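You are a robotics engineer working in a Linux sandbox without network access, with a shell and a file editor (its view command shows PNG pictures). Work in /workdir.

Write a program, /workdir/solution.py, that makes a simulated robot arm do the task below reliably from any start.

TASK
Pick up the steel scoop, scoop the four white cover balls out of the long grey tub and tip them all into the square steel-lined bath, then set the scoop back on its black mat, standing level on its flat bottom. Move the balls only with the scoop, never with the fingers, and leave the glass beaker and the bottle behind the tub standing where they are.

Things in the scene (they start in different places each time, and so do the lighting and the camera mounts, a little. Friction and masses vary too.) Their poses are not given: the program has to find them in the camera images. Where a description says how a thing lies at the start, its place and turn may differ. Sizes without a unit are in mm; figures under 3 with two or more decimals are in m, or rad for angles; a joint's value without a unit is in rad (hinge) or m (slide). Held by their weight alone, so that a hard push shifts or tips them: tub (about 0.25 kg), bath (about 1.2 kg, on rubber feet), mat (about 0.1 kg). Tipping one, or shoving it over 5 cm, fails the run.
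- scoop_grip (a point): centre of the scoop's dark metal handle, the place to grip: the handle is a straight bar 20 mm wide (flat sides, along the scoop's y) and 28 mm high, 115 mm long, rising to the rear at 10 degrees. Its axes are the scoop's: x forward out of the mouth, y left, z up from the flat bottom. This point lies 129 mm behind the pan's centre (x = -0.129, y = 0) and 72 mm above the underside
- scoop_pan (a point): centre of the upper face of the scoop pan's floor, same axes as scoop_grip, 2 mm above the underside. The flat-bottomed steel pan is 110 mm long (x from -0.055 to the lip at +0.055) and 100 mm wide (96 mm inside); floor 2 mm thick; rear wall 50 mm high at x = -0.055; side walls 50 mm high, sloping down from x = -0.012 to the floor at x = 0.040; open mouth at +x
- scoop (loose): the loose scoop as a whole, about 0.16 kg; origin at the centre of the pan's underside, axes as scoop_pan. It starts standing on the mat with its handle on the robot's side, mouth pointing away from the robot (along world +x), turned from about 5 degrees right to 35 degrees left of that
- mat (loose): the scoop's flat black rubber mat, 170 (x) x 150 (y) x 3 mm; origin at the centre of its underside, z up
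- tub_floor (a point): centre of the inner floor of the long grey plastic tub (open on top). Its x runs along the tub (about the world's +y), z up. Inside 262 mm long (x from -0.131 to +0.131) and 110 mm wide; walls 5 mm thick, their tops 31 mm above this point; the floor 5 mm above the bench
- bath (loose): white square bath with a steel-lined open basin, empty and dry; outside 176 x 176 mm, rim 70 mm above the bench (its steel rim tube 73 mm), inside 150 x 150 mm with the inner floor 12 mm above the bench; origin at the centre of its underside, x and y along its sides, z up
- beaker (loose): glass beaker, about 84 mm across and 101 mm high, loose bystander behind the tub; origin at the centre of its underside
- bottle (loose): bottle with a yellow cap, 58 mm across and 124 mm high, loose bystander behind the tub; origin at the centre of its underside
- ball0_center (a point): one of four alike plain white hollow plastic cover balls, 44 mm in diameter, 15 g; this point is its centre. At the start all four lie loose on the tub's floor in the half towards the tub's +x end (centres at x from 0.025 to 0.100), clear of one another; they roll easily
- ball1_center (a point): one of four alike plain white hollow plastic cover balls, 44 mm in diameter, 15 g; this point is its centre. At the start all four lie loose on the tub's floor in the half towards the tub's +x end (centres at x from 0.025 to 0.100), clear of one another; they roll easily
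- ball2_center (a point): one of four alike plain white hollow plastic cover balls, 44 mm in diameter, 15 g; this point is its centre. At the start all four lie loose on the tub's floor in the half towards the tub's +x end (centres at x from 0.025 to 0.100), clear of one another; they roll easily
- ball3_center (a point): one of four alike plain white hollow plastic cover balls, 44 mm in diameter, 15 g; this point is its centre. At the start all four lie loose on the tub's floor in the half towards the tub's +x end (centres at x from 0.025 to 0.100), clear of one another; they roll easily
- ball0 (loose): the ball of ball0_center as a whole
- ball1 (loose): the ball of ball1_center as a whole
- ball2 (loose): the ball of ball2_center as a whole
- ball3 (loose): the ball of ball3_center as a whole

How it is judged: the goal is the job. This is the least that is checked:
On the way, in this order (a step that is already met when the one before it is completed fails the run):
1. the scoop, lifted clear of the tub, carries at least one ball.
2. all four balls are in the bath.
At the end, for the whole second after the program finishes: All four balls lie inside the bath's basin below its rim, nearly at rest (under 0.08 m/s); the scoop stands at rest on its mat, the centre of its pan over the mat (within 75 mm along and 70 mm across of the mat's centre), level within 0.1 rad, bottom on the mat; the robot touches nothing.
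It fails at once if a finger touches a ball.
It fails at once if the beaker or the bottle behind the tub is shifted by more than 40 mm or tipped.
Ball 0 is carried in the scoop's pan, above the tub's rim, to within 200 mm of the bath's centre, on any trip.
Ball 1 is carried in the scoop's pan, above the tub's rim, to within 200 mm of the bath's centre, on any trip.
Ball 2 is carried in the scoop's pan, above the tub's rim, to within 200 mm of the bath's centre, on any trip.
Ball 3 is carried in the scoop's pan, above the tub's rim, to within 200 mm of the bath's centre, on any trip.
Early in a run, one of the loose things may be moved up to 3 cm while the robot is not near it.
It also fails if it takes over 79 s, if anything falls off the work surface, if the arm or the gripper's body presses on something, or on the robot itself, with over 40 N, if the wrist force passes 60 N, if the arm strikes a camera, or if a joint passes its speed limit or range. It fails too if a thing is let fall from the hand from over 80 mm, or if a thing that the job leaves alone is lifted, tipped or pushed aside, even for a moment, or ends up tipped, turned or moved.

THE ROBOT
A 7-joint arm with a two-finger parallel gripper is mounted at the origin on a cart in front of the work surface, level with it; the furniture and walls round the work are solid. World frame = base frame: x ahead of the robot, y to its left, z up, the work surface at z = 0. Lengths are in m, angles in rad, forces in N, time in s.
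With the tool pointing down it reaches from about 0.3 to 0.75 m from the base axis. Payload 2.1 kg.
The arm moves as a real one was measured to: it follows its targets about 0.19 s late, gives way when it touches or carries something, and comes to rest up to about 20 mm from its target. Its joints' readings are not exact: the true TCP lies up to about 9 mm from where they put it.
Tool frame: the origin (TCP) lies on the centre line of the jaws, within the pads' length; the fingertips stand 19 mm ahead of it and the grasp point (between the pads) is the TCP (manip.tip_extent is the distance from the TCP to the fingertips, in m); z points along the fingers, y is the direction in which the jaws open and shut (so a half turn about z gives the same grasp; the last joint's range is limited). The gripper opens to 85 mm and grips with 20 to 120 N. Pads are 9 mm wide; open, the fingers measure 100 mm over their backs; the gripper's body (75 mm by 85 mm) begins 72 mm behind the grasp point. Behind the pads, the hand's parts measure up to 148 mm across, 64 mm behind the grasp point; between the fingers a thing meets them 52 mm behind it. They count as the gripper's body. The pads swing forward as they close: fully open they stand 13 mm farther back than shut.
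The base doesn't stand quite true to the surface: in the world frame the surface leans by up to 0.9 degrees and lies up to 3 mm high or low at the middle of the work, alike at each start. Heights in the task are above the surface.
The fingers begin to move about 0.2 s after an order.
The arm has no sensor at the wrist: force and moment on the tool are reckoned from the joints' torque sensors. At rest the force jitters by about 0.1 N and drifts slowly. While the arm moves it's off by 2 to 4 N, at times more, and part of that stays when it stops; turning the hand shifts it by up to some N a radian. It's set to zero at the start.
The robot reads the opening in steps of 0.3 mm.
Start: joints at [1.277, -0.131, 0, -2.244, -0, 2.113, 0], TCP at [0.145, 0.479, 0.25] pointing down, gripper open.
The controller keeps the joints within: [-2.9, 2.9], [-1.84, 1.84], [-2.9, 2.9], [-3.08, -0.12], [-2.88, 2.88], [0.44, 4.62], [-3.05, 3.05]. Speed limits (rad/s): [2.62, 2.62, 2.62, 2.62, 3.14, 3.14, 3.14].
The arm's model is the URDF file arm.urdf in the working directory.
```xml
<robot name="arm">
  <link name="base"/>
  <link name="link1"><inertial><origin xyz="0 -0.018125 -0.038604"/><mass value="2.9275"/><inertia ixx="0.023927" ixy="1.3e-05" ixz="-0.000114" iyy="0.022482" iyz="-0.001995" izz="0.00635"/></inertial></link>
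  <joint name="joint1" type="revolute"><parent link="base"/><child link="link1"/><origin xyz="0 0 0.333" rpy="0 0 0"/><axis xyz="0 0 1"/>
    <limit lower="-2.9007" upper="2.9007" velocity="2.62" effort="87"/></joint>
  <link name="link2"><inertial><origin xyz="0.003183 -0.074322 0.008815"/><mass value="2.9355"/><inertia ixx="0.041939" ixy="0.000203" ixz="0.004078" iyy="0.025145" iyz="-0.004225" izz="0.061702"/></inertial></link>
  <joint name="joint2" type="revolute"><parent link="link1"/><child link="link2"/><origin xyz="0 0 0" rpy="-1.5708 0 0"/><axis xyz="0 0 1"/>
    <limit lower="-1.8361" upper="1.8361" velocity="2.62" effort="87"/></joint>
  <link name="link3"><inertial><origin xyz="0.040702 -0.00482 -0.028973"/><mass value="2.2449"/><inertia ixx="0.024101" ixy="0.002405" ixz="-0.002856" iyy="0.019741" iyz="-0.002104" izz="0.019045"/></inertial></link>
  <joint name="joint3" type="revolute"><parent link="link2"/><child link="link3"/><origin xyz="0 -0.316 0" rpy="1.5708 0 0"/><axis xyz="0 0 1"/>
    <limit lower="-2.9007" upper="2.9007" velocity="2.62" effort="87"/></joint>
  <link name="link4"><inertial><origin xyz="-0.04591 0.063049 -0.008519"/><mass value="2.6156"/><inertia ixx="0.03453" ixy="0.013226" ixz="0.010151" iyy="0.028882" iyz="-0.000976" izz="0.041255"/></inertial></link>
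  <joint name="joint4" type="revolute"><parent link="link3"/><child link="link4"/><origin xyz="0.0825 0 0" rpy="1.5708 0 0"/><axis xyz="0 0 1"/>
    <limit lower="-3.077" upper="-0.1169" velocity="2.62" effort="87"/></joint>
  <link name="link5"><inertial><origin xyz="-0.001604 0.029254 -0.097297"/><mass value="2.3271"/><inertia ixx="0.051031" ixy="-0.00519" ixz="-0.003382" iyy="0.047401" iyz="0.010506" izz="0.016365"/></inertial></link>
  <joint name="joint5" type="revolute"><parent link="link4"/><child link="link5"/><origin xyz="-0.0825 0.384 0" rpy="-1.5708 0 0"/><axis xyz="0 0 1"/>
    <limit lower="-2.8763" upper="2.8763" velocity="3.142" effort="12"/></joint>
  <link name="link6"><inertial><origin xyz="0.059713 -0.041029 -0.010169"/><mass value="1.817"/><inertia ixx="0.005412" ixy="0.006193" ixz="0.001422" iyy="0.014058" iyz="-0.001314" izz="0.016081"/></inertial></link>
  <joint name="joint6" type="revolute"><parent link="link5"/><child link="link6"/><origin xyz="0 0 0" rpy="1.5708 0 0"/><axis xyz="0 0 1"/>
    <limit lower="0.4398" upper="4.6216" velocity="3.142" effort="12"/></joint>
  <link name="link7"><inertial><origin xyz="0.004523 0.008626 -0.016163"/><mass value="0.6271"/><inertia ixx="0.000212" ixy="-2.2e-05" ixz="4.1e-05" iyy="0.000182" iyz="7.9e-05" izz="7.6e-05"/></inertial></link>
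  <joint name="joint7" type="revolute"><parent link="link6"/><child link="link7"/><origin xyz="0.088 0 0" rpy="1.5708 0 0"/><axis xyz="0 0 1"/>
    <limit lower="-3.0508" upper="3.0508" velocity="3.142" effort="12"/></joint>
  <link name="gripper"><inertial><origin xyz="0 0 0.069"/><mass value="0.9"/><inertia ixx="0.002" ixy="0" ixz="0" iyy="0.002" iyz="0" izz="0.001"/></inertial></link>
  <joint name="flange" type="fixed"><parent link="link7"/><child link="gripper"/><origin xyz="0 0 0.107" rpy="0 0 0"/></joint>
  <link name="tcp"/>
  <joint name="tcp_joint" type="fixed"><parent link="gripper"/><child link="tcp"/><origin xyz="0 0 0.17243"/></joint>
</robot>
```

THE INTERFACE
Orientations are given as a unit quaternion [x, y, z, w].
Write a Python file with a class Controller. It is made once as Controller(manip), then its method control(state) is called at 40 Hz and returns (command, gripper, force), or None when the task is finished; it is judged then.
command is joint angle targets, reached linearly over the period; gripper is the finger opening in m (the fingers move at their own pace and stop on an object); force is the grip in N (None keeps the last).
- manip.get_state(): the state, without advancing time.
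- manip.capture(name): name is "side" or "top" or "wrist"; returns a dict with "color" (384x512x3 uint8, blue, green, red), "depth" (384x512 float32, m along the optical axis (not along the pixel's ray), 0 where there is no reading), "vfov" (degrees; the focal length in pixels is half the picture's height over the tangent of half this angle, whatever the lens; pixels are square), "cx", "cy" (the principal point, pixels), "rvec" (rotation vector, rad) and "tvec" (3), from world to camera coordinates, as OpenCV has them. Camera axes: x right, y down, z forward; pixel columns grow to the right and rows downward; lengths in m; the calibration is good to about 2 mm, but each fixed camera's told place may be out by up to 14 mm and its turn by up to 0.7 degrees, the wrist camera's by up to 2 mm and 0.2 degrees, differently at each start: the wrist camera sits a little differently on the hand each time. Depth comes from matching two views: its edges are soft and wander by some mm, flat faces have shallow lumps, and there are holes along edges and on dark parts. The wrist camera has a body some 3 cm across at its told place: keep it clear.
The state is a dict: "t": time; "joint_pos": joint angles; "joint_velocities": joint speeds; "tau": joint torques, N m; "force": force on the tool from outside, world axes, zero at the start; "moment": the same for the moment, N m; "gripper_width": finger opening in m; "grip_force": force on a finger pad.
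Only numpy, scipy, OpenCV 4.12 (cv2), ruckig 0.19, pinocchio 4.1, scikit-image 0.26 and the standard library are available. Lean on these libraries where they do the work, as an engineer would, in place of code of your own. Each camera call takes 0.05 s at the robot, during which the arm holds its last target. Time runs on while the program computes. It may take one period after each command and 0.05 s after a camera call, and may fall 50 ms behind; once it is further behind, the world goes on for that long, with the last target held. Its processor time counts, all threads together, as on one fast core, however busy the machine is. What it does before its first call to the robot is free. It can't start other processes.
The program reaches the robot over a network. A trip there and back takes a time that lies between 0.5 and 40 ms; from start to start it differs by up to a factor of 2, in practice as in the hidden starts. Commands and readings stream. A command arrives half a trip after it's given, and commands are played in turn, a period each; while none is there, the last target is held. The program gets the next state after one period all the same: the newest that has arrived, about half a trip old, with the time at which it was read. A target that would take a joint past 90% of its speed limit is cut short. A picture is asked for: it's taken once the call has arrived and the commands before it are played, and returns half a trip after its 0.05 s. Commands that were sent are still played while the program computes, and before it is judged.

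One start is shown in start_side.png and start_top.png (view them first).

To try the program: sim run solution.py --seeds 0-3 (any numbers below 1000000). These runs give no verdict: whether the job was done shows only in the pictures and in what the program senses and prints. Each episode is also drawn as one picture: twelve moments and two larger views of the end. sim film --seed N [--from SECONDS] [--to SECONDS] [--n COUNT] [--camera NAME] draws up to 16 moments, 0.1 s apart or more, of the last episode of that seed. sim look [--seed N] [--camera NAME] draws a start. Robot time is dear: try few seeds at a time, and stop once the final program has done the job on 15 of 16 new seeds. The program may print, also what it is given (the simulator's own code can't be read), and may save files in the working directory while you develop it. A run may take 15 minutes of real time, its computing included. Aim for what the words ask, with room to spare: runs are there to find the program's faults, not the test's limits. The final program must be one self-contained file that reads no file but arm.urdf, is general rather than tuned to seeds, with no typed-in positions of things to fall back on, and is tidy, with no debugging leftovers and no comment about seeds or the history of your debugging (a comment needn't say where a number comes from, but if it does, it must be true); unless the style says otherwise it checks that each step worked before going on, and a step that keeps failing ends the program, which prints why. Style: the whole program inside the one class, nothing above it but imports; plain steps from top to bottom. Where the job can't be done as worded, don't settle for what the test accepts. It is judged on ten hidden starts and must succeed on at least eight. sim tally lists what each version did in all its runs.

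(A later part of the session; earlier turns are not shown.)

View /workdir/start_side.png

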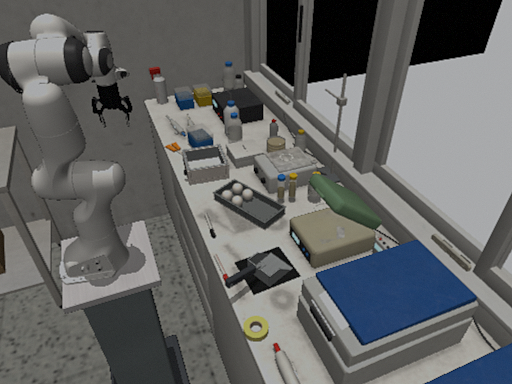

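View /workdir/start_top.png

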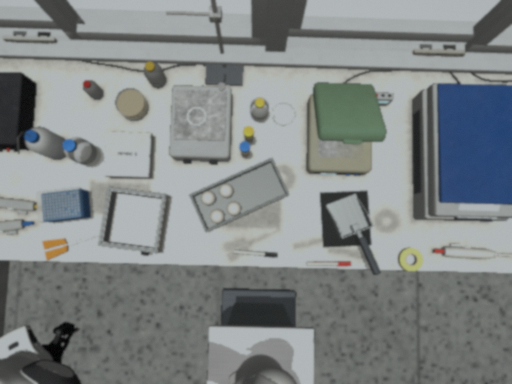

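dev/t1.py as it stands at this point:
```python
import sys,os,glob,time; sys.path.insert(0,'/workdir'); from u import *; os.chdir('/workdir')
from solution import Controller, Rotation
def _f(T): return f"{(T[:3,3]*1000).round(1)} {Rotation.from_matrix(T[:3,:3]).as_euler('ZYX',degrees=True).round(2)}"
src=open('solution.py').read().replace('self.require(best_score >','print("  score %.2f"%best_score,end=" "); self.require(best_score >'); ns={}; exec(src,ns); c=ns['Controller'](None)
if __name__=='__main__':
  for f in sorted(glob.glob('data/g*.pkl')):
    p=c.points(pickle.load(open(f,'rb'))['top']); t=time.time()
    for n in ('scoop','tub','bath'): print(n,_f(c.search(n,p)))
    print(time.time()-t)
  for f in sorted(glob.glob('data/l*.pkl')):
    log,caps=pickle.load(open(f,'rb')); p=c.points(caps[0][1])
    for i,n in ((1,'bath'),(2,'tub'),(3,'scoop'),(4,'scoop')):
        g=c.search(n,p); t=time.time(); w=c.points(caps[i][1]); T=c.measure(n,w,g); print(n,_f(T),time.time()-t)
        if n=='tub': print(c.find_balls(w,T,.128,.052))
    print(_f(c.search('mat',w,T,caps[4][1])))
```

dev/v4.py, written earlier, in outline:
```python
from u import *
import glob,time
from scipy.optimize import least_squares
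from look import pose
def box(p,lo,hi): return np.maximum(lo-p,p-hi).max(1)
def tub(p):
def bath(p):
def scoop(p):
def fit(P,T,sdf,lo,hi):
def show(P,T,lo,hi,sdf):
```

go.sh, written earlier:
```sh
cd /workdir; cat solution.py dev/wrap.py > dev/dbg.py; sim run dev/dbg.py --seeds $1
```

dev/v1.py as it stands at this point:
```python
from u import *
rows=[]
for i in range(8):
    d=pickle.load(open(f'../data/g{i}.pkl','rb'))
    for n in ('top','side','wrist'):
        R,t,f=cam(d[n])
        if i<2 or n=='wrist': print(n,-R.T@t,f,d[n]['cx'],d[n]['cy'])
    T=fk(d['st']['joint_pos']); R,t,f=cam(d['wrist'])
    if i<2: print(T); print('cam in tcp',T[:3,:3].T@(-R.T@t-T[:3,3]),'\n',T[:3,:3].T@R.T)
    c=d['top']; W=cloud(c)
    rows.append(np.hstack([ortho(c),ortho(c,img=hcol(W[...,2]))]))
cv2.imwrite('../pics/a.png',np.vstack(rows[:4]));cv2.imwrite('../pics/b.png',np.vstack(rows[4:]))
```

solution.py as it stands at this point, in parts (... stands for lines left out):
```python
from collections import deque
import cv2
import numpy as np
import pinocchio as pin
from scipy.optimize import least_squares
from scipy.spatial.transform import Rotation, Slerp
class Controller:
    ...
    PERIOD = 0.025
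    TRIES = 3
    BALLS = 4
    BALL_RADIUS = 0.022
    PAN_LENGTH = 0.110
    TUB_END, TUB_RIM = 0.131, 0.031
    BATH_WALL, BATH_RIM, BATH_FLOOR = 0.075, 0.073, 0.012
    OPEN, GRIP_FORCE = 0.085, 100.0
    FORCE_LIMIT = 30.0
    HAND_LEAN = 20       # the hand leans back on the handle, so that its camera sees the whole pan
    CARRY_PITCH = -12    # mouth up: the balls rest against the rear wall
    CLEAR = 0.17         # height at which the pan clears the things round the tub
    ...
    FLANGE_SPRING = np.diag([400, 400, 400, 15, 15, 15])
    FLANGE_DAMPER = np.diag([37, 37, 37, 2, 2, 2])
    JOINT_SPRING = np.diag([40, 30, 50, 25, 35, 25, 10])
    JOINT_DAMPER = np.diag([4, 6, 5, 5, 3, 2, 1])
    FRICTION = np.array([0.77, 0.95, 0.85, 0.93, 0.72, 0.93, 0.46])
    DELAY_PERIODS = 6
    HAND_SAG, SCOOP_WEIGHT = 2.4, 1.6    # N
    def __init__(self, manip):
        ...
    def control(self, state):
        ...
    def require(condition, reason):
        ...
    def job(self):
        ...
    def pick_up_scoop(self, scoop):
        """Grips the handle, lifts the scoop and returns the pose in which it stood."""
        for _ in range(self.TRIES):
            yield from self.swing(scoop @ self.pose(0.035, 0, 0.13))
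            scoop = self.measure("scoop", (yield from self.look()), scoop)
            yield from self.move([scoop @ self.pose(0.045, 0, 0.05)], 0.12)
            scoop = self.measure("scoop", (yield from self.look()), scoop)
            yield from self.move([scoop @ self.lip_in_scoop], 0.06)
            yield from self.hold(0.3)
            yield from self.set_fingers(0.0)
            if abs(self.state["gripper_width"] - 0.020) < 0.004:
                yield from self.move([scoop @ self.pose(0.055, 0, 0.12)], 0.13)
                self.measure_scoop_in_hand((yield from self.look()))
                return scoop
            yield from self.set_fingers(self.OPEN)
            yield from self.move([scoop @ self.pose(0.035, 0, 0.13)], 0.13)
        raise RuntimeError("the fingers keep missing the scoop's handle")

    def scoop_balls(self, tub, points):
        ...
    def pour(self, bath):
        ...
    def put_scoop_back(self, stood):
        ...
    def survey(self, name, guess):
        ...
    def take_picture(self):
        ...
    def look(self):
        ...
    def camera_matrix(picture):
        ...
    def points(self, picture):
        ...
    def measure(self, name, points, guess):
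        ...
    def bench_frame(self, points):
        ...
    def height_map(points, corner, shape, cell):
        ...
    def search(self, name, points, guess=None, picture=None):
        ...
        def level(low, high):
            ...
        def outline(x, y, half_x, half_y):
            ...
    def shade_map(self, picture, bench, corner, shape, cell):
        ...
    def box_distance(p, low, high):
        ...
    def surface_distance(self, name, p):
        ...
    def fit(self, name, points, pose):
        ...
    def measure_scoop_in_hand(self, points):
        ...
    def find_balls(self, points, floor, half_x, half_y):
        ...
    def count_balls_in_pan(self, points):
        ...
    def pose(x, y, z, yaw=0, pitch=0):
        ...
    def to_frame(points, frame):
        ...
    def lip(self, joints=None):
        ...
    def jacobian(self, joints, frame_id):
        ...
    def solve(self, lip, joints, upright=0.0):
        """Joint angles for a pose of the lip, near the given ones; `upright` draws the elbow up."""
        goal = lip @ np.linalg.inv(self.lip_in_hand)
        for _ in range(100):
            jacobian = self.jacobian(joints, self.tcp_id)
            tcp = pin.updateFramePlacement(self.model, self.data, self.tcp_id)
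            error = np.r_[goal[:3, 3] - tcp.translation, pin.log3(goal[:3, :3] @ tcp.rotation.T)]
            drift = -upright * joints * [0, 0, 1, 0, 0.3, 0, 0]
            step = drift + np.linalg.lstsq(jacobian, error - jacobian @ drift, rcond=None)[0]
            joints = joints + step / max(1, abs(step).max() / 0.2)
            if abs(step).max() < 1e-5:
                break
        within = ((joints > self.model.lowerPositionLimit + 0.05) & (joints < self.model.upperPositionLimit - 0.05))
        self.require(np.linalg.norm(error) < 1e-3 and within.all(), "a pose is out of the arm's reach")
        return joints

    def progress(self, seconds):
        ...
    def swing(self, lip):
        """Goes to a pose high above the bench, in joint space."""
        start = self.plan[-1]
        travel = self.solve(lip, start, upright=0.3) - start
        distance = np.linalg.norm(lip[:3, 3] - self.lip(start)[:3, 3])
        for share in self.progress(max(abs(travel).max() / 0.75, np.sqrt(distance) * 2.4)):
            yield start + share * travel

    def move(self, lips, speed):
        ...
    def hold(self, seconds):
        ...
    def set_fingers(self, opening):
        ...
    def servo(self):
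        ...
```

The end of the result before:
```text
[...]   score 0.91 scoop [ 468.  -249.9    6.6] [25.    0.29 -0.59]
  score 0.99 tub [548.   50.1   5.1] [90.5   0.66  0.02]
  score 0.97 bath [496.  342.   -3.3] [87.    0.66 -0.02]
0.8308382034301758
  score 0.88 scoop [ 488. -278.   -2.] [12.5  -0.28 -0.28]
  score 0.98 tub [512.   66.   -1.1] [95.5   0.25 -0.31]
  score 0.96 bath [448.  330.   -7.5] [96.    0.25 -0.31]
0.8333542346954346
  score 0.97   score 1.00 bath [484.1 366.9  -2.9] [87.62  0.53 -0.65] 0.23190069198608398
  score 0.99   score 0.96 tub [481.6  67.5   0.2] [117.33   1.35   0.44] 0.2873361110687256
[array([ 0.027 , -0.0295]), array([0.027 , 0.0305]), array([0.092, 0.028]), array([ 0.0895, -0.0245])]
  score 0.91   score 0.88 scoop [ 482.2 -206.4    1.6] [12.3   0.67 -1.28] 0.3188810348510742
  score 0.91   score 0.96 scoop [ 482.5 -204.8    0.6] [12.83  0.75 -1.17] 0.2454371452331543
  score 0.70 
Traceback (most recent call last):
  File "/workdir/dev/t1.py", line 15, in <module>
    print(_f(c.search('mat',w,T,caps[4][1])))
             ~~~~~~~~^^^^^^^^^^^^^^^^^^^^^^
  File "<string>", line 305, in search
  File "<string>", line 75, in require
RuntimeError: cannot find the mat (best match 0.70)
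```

```bash
cd /workdir; bash dev/go.sh 1
```

```text
seed 1: ran (2.23 s, 0.84 s of it while the program computed)
  peaks (forces smoothed over 0.04 s; joint_speed as a share of its limit): {'wrist_N': 0.04, 'joint_speed': 0.0}
  printed:
    Stopped at 0.0 s: a pose is out of the arm's reach
    /workdir/data/r68057332911_8604.pkl
1 run
```

```bash
cd /workdir; python - <<'E'
s=open('solution.py').read()
s=s.replace('''        start = self.plan[-1]
        travel = self.solve(lip, start, upright=0.3) - start
''','''        hand = lip @ np.linalg.inv(self.lip_in_hand)
        bearing = np.arctan2(hand[1, 3], hand[0, 3])
        twist = bearing + np.pi - np.arctan2(lip[1, 0], lip[0, 0])
        start = self.plan[-1]
        travel = self.solve(lip, np.array([bearing, 0, 0, -2.3, 0, 2.3, twist]), upright=0.3) - start
''')
open('solution.py','w').write(s)
E
cat > dev/t2.py <<'E'
from t1 import *
from collections import deque
import itertools
P=c.pose
def run(g):
    for q in g: c.plan.append(q); Q.append(q)
allq=[]
for (sx,sy,sa),(tx,ty,ta),(bx,by,ba) in zip(itertools.cycle(itertools.product((.44,.52),(-.16,-.35),(-7,37))),itertools.product((.45,.58),(.02,.12),(85,123)),itertools.cycle(itertools.product((.42,.52),(.3,.42),(78,102)))):
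    c.plan=deque([np.array([1.277,-.131,0,-2.244,0,2.113,0])]*7,maxlen=7); Q=[]
    S,T,B=P(sx,sy,0,sa),P(tx,ty,0,ta),P(bx,by,0,ba)
    def sv(g):
        b=np.degrees(np.arctan2(g[1,3],g[0,3])); run(c.swing(P(g[0,3],g[1,3],.17,b+90)@P(.075,.165,.01,pitch=-12)))
    try:
        run(c.swing(S@P(.035,0,.13))); run(c.move([S@P(.055,0,0)],.12)); q0=Q[-1]; run(c.move([S@P(.055,0,.12)],.12)); sv(T)
        run(c.move([T@P(-.015,0,.13,pitch=18),T@P(-.015,0,0,pitch=18),T@P(.127,0,0,pitch=3),T@P(.127,0,.03,pitch=-12),T@P(.127,0,.17,pitch=-12)],.15)); sv(B)
        run(c.move([B@P(-.02,0,.17,pitch=-12),B@P(-.02,0,.07,pitch=35),B@P(-.02,0,.17,pitch=5)],.15)); sv(B); sv(S); run(c.move([S@P(.055,0,.13),S@P(.055,0,0)],.17))
    except RuntimeError as e: print(e,len(Q))
    Q=np.array(Q); print(sx,sy,sa,q0.round(2),Q[-1].round(2),'v',abs(np.diff(Q,axis=0)).max(0).round(3)*40); allq.append(Q)
allq=np.vstack(allq); print(allq.min(0),allq.max(0))
E
cd dev; python t2.py
```

```text
a pose is out of the arm's reach 0
Traceback (most recent call last):
  File "/workdir/dev/t2.py", line 18, in <module>
    Q=np.array(Q); print(sx,sy,sa,q0.round(2),Q[-1].round(2),'v',abs(np.diff(Q,axis=0)).max(0).round(3)*40); allq.append(Q)
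                                  ^^
NameError: name 'q0' is not defined
```

```bash
cd /workdir/dev; cat > t3.py <<'E'
from t1 import *
import itertools
P=c.pose
c.require=lambda a,b:print('' if a else 'FAIL',end=' ')
for sx,sy,sa in itertools.product((.44,.47),(-.16,-.2,-.33),(-7,10,37)):
  for dx,z in ((.035,.13),(.055,0)):
    lip=P(sx,sy,0,sa)@P(dx,0,z); hand=lip@np.linalg.inv(c.lip_in_hand); b=np.arctan2(hand[1,3],hand[0,3])
    print(sx,sy,sa,c.solve(lip,np.array([b,0,0,-2.3,0,2.3,b+np.pi-np.radians(sa)]),.3).round(2),end='')
  print()
E
python t3.py
```

```text
FAIL 0.44 -0.16 -7 [-0.49 -0.97 -0.06 -3.12  0.14  2.47  2.64]FAIL 0.44 -0.16 -7 [ 0.   -0.31 -0.47 -3.15  0.27  3.21  2.51]
 0.44 -0.16 10 [-0.62 -0.76 -0.1  -2.98  0.31  2.43  2.05] 0.44 -0.16 10 [-0.36 -0.22 -0.13 -2.96  1.01  2.92  1.5 ]
 0.44 -0.16 37 [-0.78 -0.37 -0.06 -2.65  0.43  2.27  1.38] 0.44 -0.16 37 [-0.7  -0.03 -0.01 -2.7   0.74  2.62  1.12]
FAIL 0.44 -0.2 -7 [-0.58 -0.84 -0.07 -3.05  0.2   2.51  2.48]FAIL 0.44 -0.2 -7 [ 0.07 -0.26 -0.57 -3.06  0.63  3.16  2.13]
 0.44 -0.2 10 [-0.71 -0.63 -0.09 -2.9   0.36  2.44  1.92] 0.44 -0.2 10 [-0.53 -0.15 -0.08 -2.88  0.98  2.86  1.43]
 0.44 -0.2 37 [-0.86 -0.27 -0.04 -2.55  0.44  2.24  1.32] 0.44 -0.2 37 [-0.81  0.03  0.01 -2.61  0.69  2.58  1.1 ]
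 0.44 -0.33 -7 [-0.83 -0.44 -0.08 -2.77  0.38  2.55  2.07] 0.44 -0.33 -7 [-0.75 -0.01 -0.01 -2.73  0.97  2.89  1.58]
 0.44 -0.33 10 [-0.96 -0.26 -0.05 -2.57  0.46  2.39  1.63] 0.44 -0.33 10 [-0.93  0.07  0.03 -2.58  0.79  2.71  1.35]
 0.44 -0.33 37 [-1.07  0.04  0.01 -2.18  0.41  2.14  1.19] 0.44 -0.33 37 [-1.05  0.27  0.06 -2.26  0.53  2.43  1.08]
FAIL 0.47 -0.16 -7 [-0.43 -0.82 -0.05 -3.05  0.14  2.56  2.69]FAIL 0.47 -0.16 -7 [ 0.16 -0.23 -0.57 -3.07  0.29  3.22  2.55]
 0.47 -0.16 10 [-0.55 -0.65 -0.09 -2.92  0.32  2.49  2.1 ] 0.47 -0.16 10 [-0.36 -0.14 -0.08 -2.88  1.04  2.92  1.52]
 0.47 -0.16 37 [-0.73 -0.31 -0.05 -2.59  0.45  2.29  1.42] 0.47 -0.16 37 [-0.67  0.02  0.01 -2.64  0.74  2.63  1.17]
 0.47 -0.2 -7 [-0.52 -0.72 -0.07 -2.99  0.2   2.58  2.54] 0.47 -0.2 -7 [-0.24 -0.13 -0.11 -2.91  1.16  3.08  1.78]
 0.47 -0.2 10 [-0.64 -0.55 -0.09 -2.84  0.37  2.48  1.97] 0.47 -0.2 10 [-0.51 -0.09 -0.05 -2.81  0.98  2.87  1.47]
 0.47 -0.2 37 [-0.81 -0.22 -0.03 -2.5   0.45  2.26  1.36] 0.47 -0.2 37 [-0.77  0.08  0.02 -2.55  0.69  2.59  1.15]
 0.47 -0.33 -7 [-0.77 -0.38 -0.07 -2.72  0.38  2.57  2.12] 0.47 -0.33 -7 [-0.73  0.04  0.02 -2.67  0.94  2.91  1.65]
 0.47 -0.33 10 [-0.91 -0.21 -0.04 -2.52  0.47  2.41  1.68] 0.47 -0.33 10 [-0.89  0.12  0.04 -2.53  0.78  2.72  1.41]
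 0.47 -0.33 37 [-1.02  0.09  0.01 -2.13  0.42  2.15  1.24] 0.47 -0.33 37 [-1.01  0.31  0.07 -2.21  0.52  2.43  1.13]
```

```bash
cd /workdir; sed -i 's/HAND_LEAN = 20 .*/HAND_LEAN = 10       # the hand leans back on the handle, so that its camera sees the pan/' solution.py; cd dev; sed -i 's/((.035,.13),(.055,0))/((.06,.12),(.055,0))/; s/(-7,10,37)/(-7,5)/' t3.py; python t3.py; cd ..; for s in $(seq 20 39); do sim look --seed $s --camera top; done >/tmp/l.txt; python - <<'E'
import cv2,numpy as np
fs=[l.split()[-1] for l in open('/tmp/l.txt')]
ims=[cv2.imread(f)[80:300,70:450] for f in fs]
cv2.imwrite('pics/a.png',np.vstack([np.hstack(ims[i:i+4]) for i in range(0,20,4)]))
E
```

View /workdir/pics/a.png

```text
 0.44 -0.16 -7 [-0.44 -0.68 -0.02 -2.93  0.07  2.42  2.76]FAIL 0.44 -0.16 -7 [-0.38 -0.28 -0.05 -3.04  0.18  2.92  2.66]
 0.44 -0.16 5 [-0.52 -0.61 -0.03 -2.88  0.13  2.4   2.42] 0.44 -0.16 5 [-0.44 -0.24 -0.07 -2.98  0.31  2.88  2.25]
 0.44 -0.2 -7 [-0.54 -0.6  -0.02 -2.88  0.09  2.43  2.63] 0.44 -0.2 -7 [-0.47 -0.22 -0.06 -2.97  0.25  2.91  2.5 ]
 0.44 -0.2 5 [-0.61 -0.52 -0.03 -2.81  0.15  2.42  2.31] 0.44 -0.2 5 [-0.55 -0.17 -0.05 -2.9   0.36  2.85  2.12]
 0.44 -0.33 -7 [-0.8  -0.3  -0.02 -2.62  0.17  2.45  2.32] 0.44 -0.33 -7 [-0.79 -0.   -0.   -2.7   0.34  2.81  2.15]
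 0.44 -0.33 5 [-0.86 -0.22 -0.02 -2.53  0.21  2.4   2.03] 0.44 -0.33 5 [-0.87  0.05  0.01 -2.61  0.36  2.74  1.87]
 0.47 -0.16 -7 [-0.4  -0.57 -0.02 -2.86  0.07  2.46  2.8 ] 0.47 -0.16 -7 [-0.35 -0.2  -0.04 -2.96  0.18  2.92  2.7 ]
 0.47 -0.16 5 [-0.48 -0.51 -0.03 -2.81  0.13  2.44  2.46] 0.47 -0.16 5 [-0.41 -0.16 -0.05 -2.9   0.32  2.88  2.29]
 0.47 -0.2 -7 [-0.5  -0.5  -0.02 -2.8   0.09  2.47  2.68] 0.47 -0.2 -7 [-0.45 -0.15 -0.04 -2.9   0.24  2.91  2.55]
 0.47 -0.2 5 [-0.57 -0.44 -0.03 -2.75  0.15  2.44  2.35] 0.47 -0.2 5 [-0.52 -0.11 -0.03 -2.83  0.35  2.85  2.17]
 0.47 -0.33 -7 [-0.76 -0.23 -0.02 -2.56  0.16  2.46  2.37] 0.47 -0.33 -7 [-0.76  0.04  0.01 -2.64  0.31  2.81  2.22]
 0.47 -0.33 5 [-0.81 -0.16 -0.01 -2.47  0.2   2.41  2.08] 0.47 -0.33 5 [-0.83  0.1   0.02 -2.55  0.34  2.73  1.94]
```

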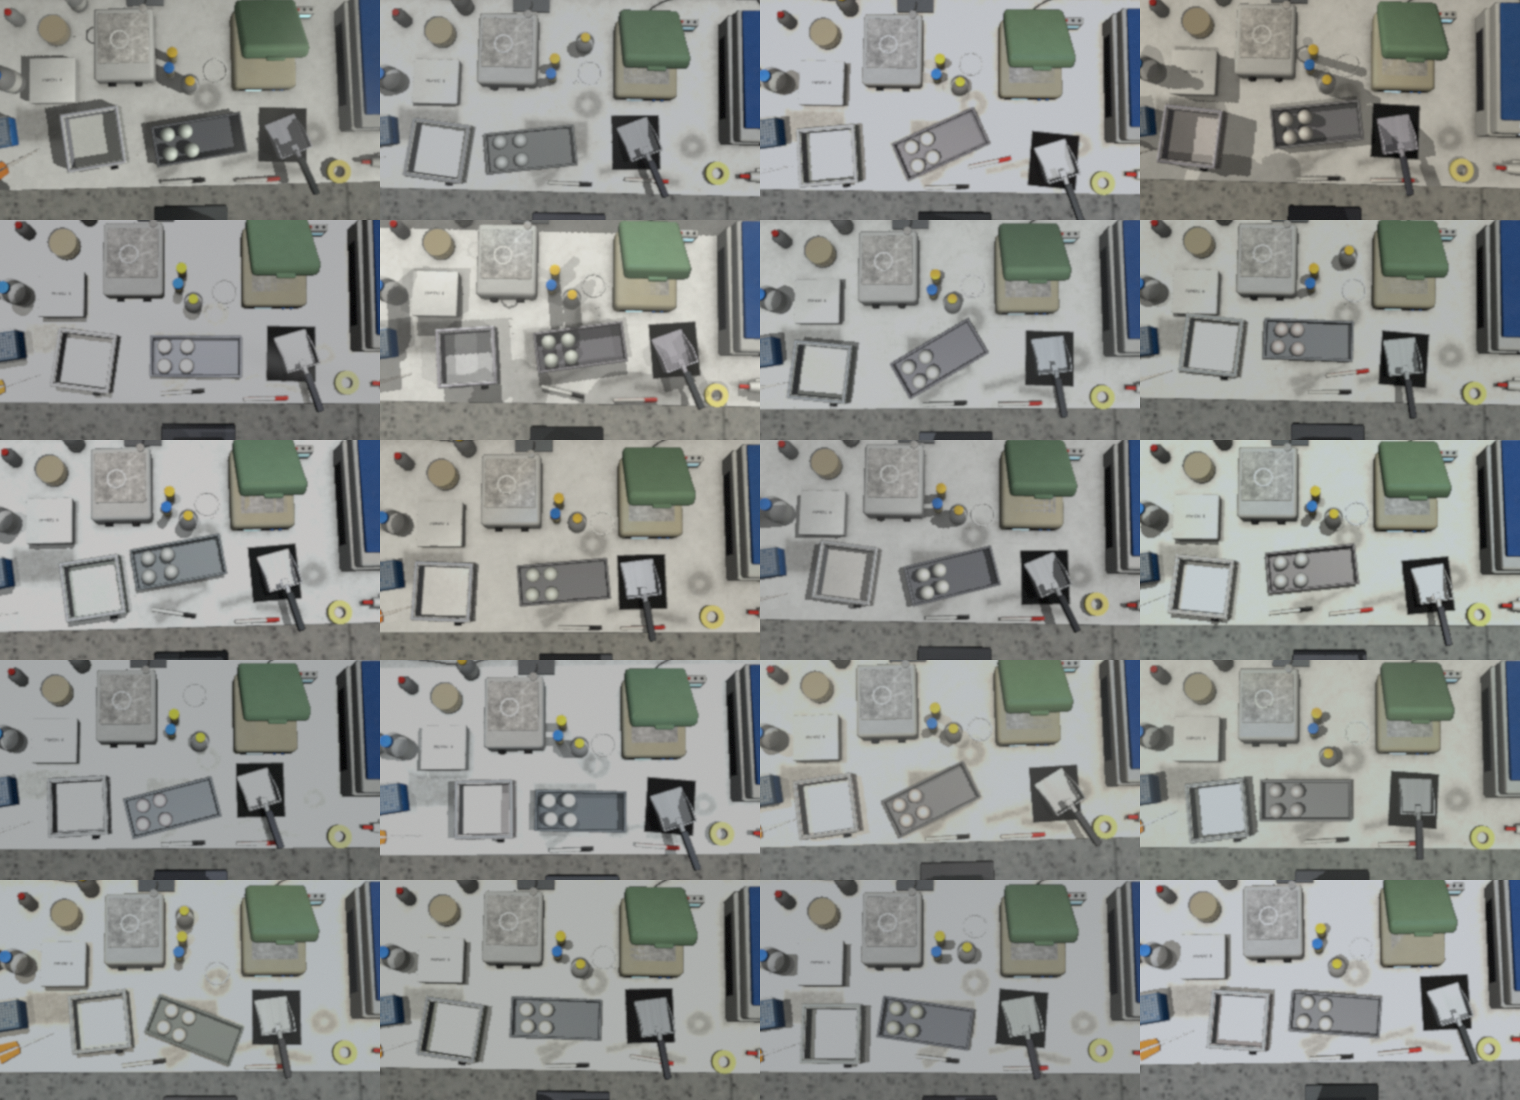

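```bash
cd /workdir; sed -i 's/self.pose(0.035, 0, 0.13)/self.pose(0.06, 0, 0.12)/; s/self.pose(0.045, 0, 0.05)/self.pose(0.055, 0, 0.05)/; s/PositionLimit + 0.05/PositionLimit + 0.02/; s/PositionLimit - 0.05/PositionLimit - 0.02/' solution.py; sed -i 's/P(.035,0,.13)/P(.06,0,.12)/; s/(85,123)/(65,123)/' dev/t2.py; (cd dev; python t2.py); bash dev/go.sh 1
```

```text
0.44 -0.16 -7 [-0.36 -0.28 -0.08 -3.04  0.15  2.93  2.68] [-1.   -0.33  0.75 -2.98  0.84  2.81  2.21] v [1.4  1.36 1.08 1.16 2.56 1.2  2.76]
0.44 -0.16 37 [-0.61 -0.05 -0.05 -2.71  0.38  2.69  1.5 ] [-0.92 -0.05  0.27 -2.71  0.42  2.68  1.47] v [1.4  0.8  0.76 0.92 1.44 1.   1.64]
0.44 -0.35 -7 [-0.8   0.03 -0.03 -2.65  0.34  2.8   2.12] [-1.19  0.03  0.35 -2.65  0.31  2.8   2.14] v [1.44 1.48 1.   1.56 3.08 1.52 3.16]
0.44 -0.35 37 [-0.97  0.28  0.02 -2.23  0.28  2.49  1.31] [-1.06  0.28  0.1  -2.23  0.24  2.5   1.34] v [1.44 0.84 0.64 0.96 1.68 1.16 1.76]
0.52 -0.16 -7 [-0.31 -0.07 -0.04 -2.82  0.16  2.91  2.77] [-1.01 -0.09  0.71 -2.81  0.37  2.89  2.61] v [1.2  1.08 0.96 1.24 1.84 1.32 2.04]
0.52 -0.16 37 [-0.55  0.11 -0.01 -2.51  0.36  2.66  1.63] [-0.76  0.11  0.2  -2.52  0.31  2.67  1.66] v [1.44 0.96 0.44 1.28 1.56 1.12 1.56]
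0.52 -0.35 -7 [-0.73  0.16  0.01 -2.48  0.26  2.77  2.31] [-0.98  0.16  0.25 -2.48  0.17  2.77  2.38] v [1.36 1.28 1.04 1.76 2.16 1.56 2.24]
0.52 -0.35 37 [-0.88  0.4   0.03 -2.05  0.26  2.45  1.45] [-0.91  0.4   0.06 -2.05  0.24  2.45  1.46] v [1.4  0.76 0.44 0.96 1.6  1.04 1.52]
[-1.1904 -0.8455 -0.0827 -3.0397 -0.4605  1.6298  0.    ] [ 1.277   0.6581  0.7491 -1.5396  0.9724  2.9251  2.8511]
seed 1: ran (17.32 s, 1.5 s of it while the program computed)
  peaks (forces smoothed over 0.04 s; joint_speed as a share of its limit): {'wrist_N': 4.46, 'joint_speed': 0.47}
  printed:
    4.0 scoop [ 486.2 -202.9    4.4] [13.69  0.18 -1.23] d [-1.9 -0.6 -1.1] [ 1.2   0.47 -0.22]
    5.1 scoop [ 486.4 -201.1    4.3] [13.41  0.12 -1.13] d [-4.3 -1.2 -1.1] [-1.58  0.54 -0.04]
    8.8 scoop [ 480.9 -195.7  131.7] [13.71  0.14  0.58] d [-2.6  3.   6. ] [ 0.34 -0.08  1.83]
    11.1 tub [4.796e+02 6.580e+01 3.000e-01] [117.43   1.19   0.58] d [ 1.7  4.1 -0.4] [ 1.92 -0.1   0.02]
    11.1 balls [[27.0, 31.0], [90.0, -22.0], [27.0, -27.0], [92.0, 28.0]]
    13.6 tub [488.7  63.6   3. ] [117.72   1.11  -0.41] d [-6.2 -7.   2.6] [ 0.3  -0.08 -0.99]
    14.5 tub [491.3  59.5   3.1] [116.6    1.06  -0.45] d [-4.9 -0.4 -0. ] [-1.12 -0.04 -0.02]
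    15.4 tub [494.6  53.6   3.2] [115.51   1.01  -0.44] d [-6.7 -0.3 -0. ] [-1.09 -0.04  0.03]
    Stopped at 16.0 s: the scoop will not line up with the tub
    /workdir/data/r172483721182_8604.pkl
seed 1 drawn, picture: /workdir/pics/film_12_1.png
1 run
```

```bash
cd /workdir/dev; cat > vr.py <<'E'
from t1 import *
def load(f): return pickle.load(open(f if f!='last' else max(glob.glob('data/r*.pkl'),key=os.path.getmtime),'rb'))
if __name__=='__main__':
    log,caps,fits=load(sys.argv[1])
    ims=[]
    for n,s,l,p in caps[1:]:
        a=np.hstack([p['color'],hcol(cloud(p)[...,2],-.01,.16)]); cv2.putText(a,f"{s['t']:.1f}",(5,20),0,.7,(0,0,255),2); ims.append(a if len(sys.argv)>2 else a[:,:512])
    if len(sys.argv)>2: ims=[ims[int(i)] for i in sys.argv[2].split(',')]
    n=2 if len(sys.argv)>2 else 4
    while len(ims)%n: ims.append(ims[0]*0)
    im=np.vstack([np.hstack(ims[i:i+n]) for i in range(0,len(ims),n)]); cv2.imwrite('pics/a.png',cv2.resize(im,None,fx=.8,fy=.8,interpolation=cv2.INTER_AREA))
    t=np.array([l[0]['t'] for l in log]); A=[fk(l[0]['joint_pos'])@l[4] for l in log]; B=[fk(l[2])@l[4] for l in log]
    E=np.array([pin.log6(np.linalg.inv(b)@a).vector for a,b in zip(A,B)])*1000
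    plot(t,[('z',[a[2,3] for a in A]),('ep',E[:,:3].clip(-6,6)),('er',E[:,3:].clip(-25,25)),('F',[l[0]['force'] for l in log]),('w',[l[0]['gripper_width'] for l in log])],'pics/b.png')
E
python vr.py last 1,2,3,4,5,6
```

View /workdir/pics/a.png

View /workdir/pics/b.png

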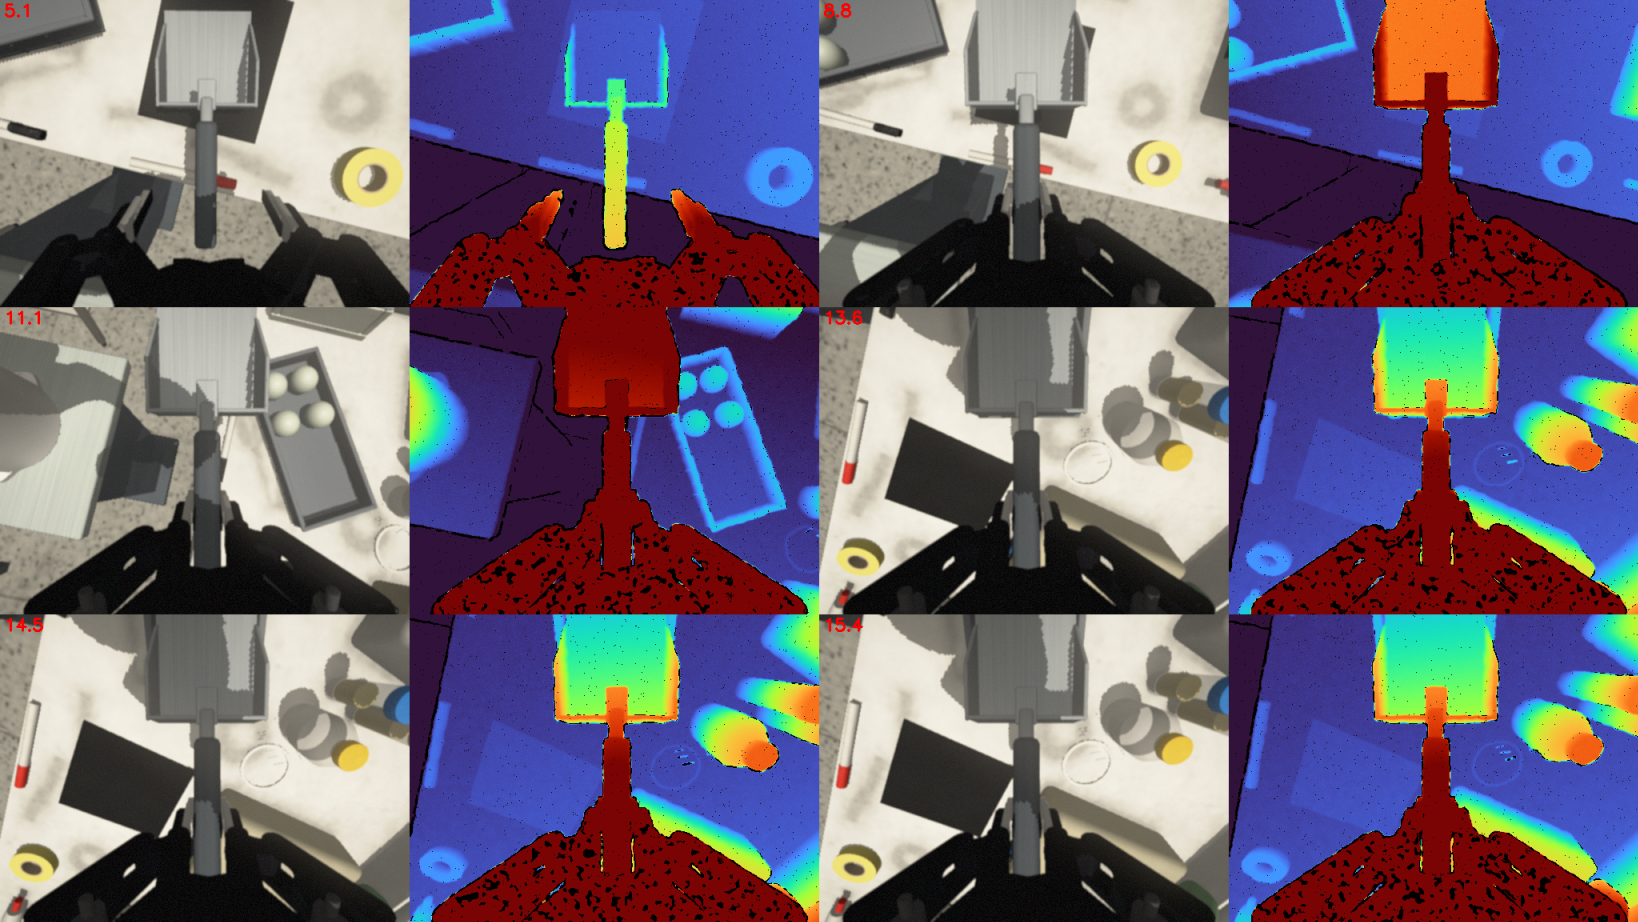

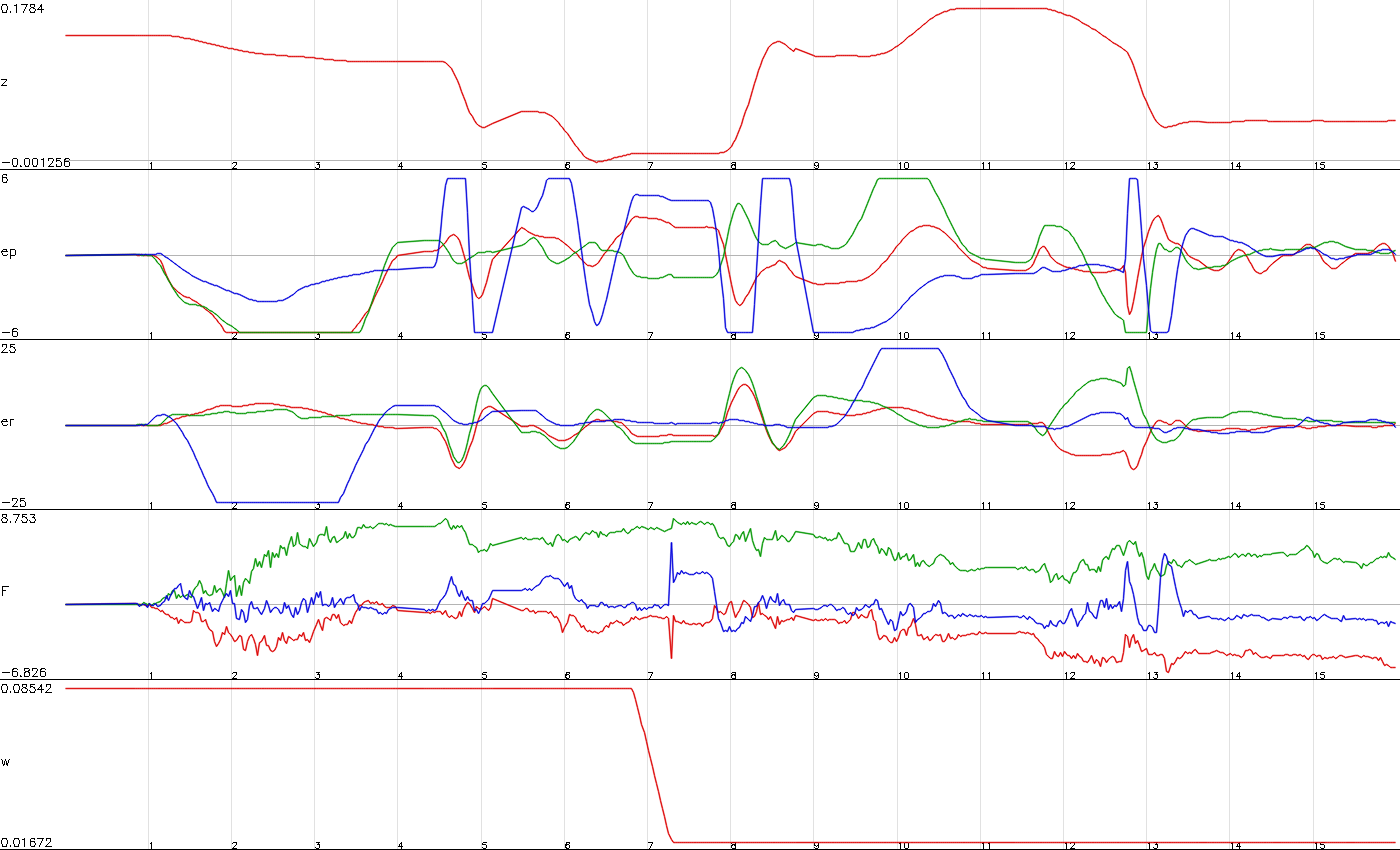

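```bash
cd /workdir/dev; cat > t4.py <<'E'
from vr import *
log,caps,fits=load('last')
t=np.array([l[0]['t'] for l in log]); Q=np.array([l[0]['joint_pos'] for l in log]); W=np.array([l[1] for l in log])
k=np.where((t>1.5)&(t<3.3)|(t>9.6)&(t<10.5))[0]
for d in (4,5,6): print(d,(Q[k]-W[k-d]).std(0)*1000, (Q[k]-W[k-d]).mean(0)*1000)
for n,s,l,p in caps[3:]:
    R,tt,_=cam(p); Tc=np.eye(4); Tc[:3,:3]=R.T; Tc[:3,3]=-R.T@tt
    X=np.eye(4); X[:3,:3]=Rotation.from_matrix([[0.0009,0.9575,0.2884],[-1.,0.001,0.0001],[-0.0002,-0.2884,0.9575]]).as_matrix(); X[:3,3]=[-0.082,0.0034,-0.1515]
    S0=Tc@np.linalg.inv(X)@c.planned_lip_in_hand@np.linalg.inv(c.lip_in_scoop); S=S0
    for i in range(3):
        S=c.fit('scoop',c.points(p),S); print(round(s['t'],1),_f(np.linalg.inv(S0)@S))
import v4
from v4 import show
cv2.imwrite('pics/a.png',cv2.resize(show(c.points(p),S,(-.2,-.06,-.004),(.06,.06,.11),lambda p:c.surface_distance('scoop',p)),None,fx=1.3,fy=1.3))
E
python t4.py
```

View /workdir/pics/a.png

```text
4 [23.8524  5.9406  5.1055 11.4452  1.6152  9.691  31.1474] [21.479  17.0227 -2.5171 14.3308 -8.8086  3.674  -7.8934]
5 [11.042   4.9693  5.1254  8.5062  1.4244  3.6481  4.6276] [ 7.7779 14.2018 -2.8779 10.4705 -5.9635  3.1421  0.2868]
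6 [ 8.9015  4.0276  5.1483  5.6164  1.9523  3.0289 24.0483] [-5.9393 11.3717 -3.2399  6.6027 -3.1046  2.5905  8.4221]
Traceback (most recent call last):
  File "/workdir/dev/t4.py", line 11, in <module>
    S=c.fit('scoop',c.points(p),S); print(round(s['t'],1),_f(np.linalg.inv(S0)@S))
                                                          ^^
NameError: name '_f' is not defined. Did you mean: '_'?
```

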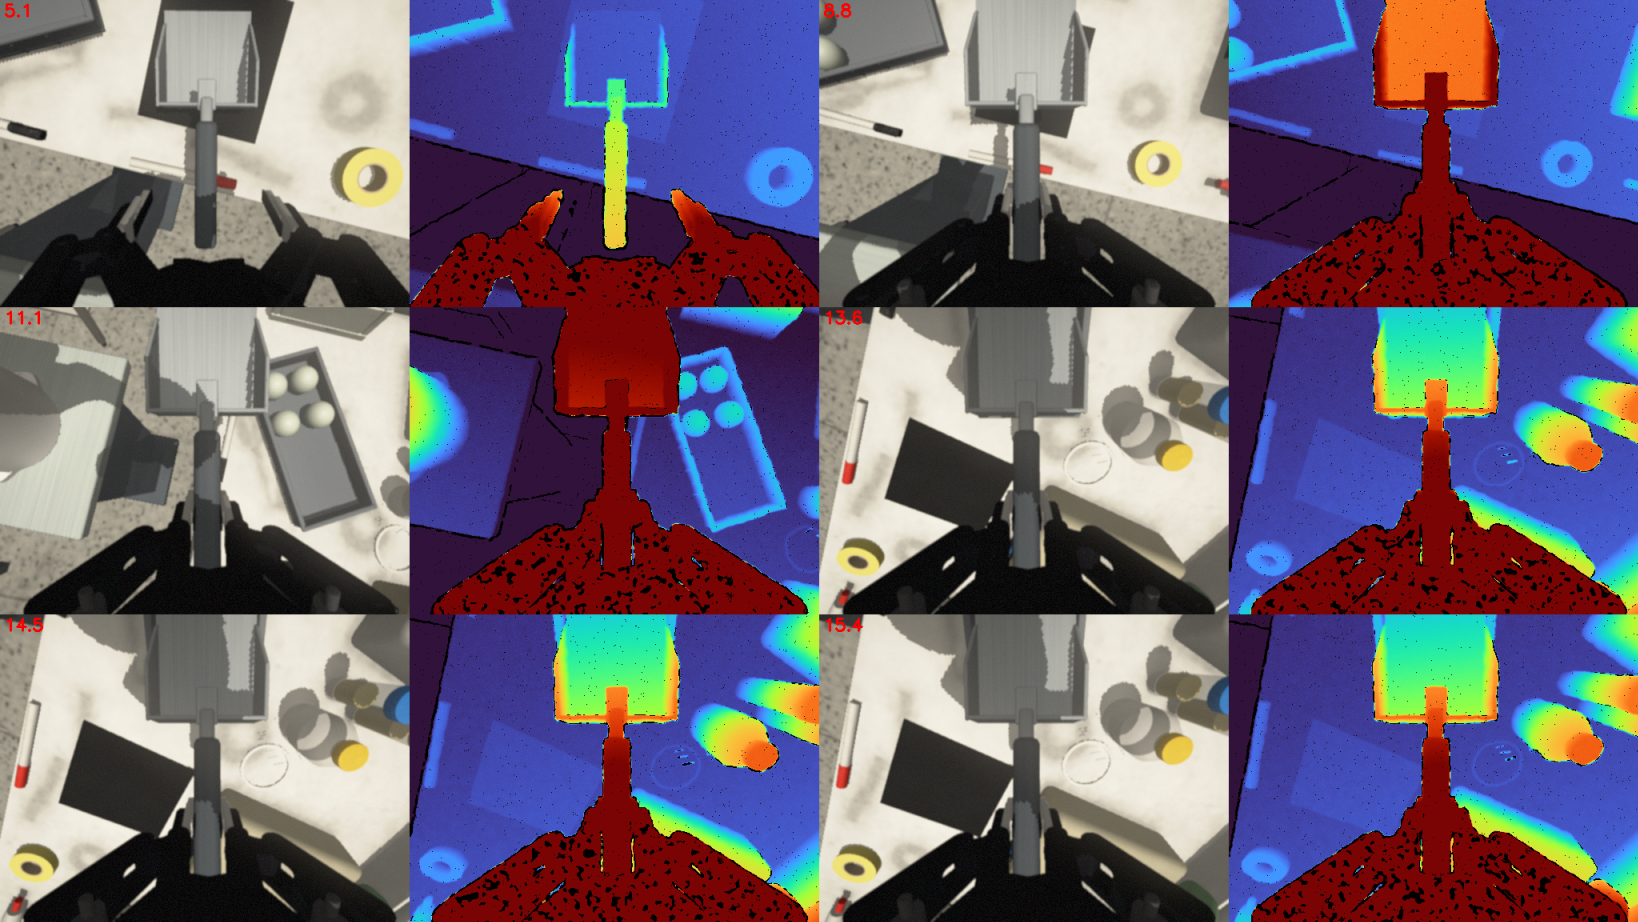

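```bash
cd /workdir/dev; sed -i 's/^def _f/def ff/; s/_f(/ff(/g' t1.py t4.py; python t4.py
```

View /workdir/pics/a.png

```text
4 [23.8524  5.9406  5.1055 11.4452  1.6152  9.691  31.1474] [21.479  17.0227 -2.5171 14.3308 -8.8086  3.674  -7.8934]
5 [11.042   4.9693  5.1254  8.5062  1.4244  3.6481  4.6276] [ 7.7779 14.2018 -2.8779 10.4705 -5.9635  3.1421  0.2868]
6 [ 8.9015  4.0276  5.1483  5.6164  1.9523  3.0289 24.0483] [-5.9393 11.3717 -3.2399  6.6027 -3.1046  2.5905  8.4221]
8.8 [-2.5  2.2 -4.8] [0.06 0.48 0.13]
8.8 [-2.5  2.2 -4.8] [0.1  0.5  0.14]
8.8 [-2.5  2.2 -4.8] [0.11 0.47 0.13]
11.1 [-2.3  2.3 -4.8] [0.17 0.46 0.13]
11.1 [-2.3  2.3 -4.8] [0.15 0.44 0.11]
11.1 [-2.4  2.3 -4.8] [0.17 0.47 0.09]
13.6 [-2.2  2.4 -4.5] [0.16 0.34 0.14]
13.6 [-2.2  2.4 -4.5] [0.06 0.33 0.16]
13.6 [-2.1  2.5 -4.5] [0.16 0.33 0.17]
14.5 [-2.   2.4 -4.5] [0.05 0.35 0.14]
14.5 [-2.1  2.3 -4.5] [-0.18  0.31  0.1 ]
14.5 [-2.   2.3 -4.6] [0.04 0.34 0.15]
15.4 [-2.1  2.4 -4.5] [0.12 0.34 0.13]
15.4 [-2.1  2.3 -4.5] [-0.01  0.35  0.11]
15.4 [-2.1  2.5 -4.5] [0.29 0.34 0.16]
```

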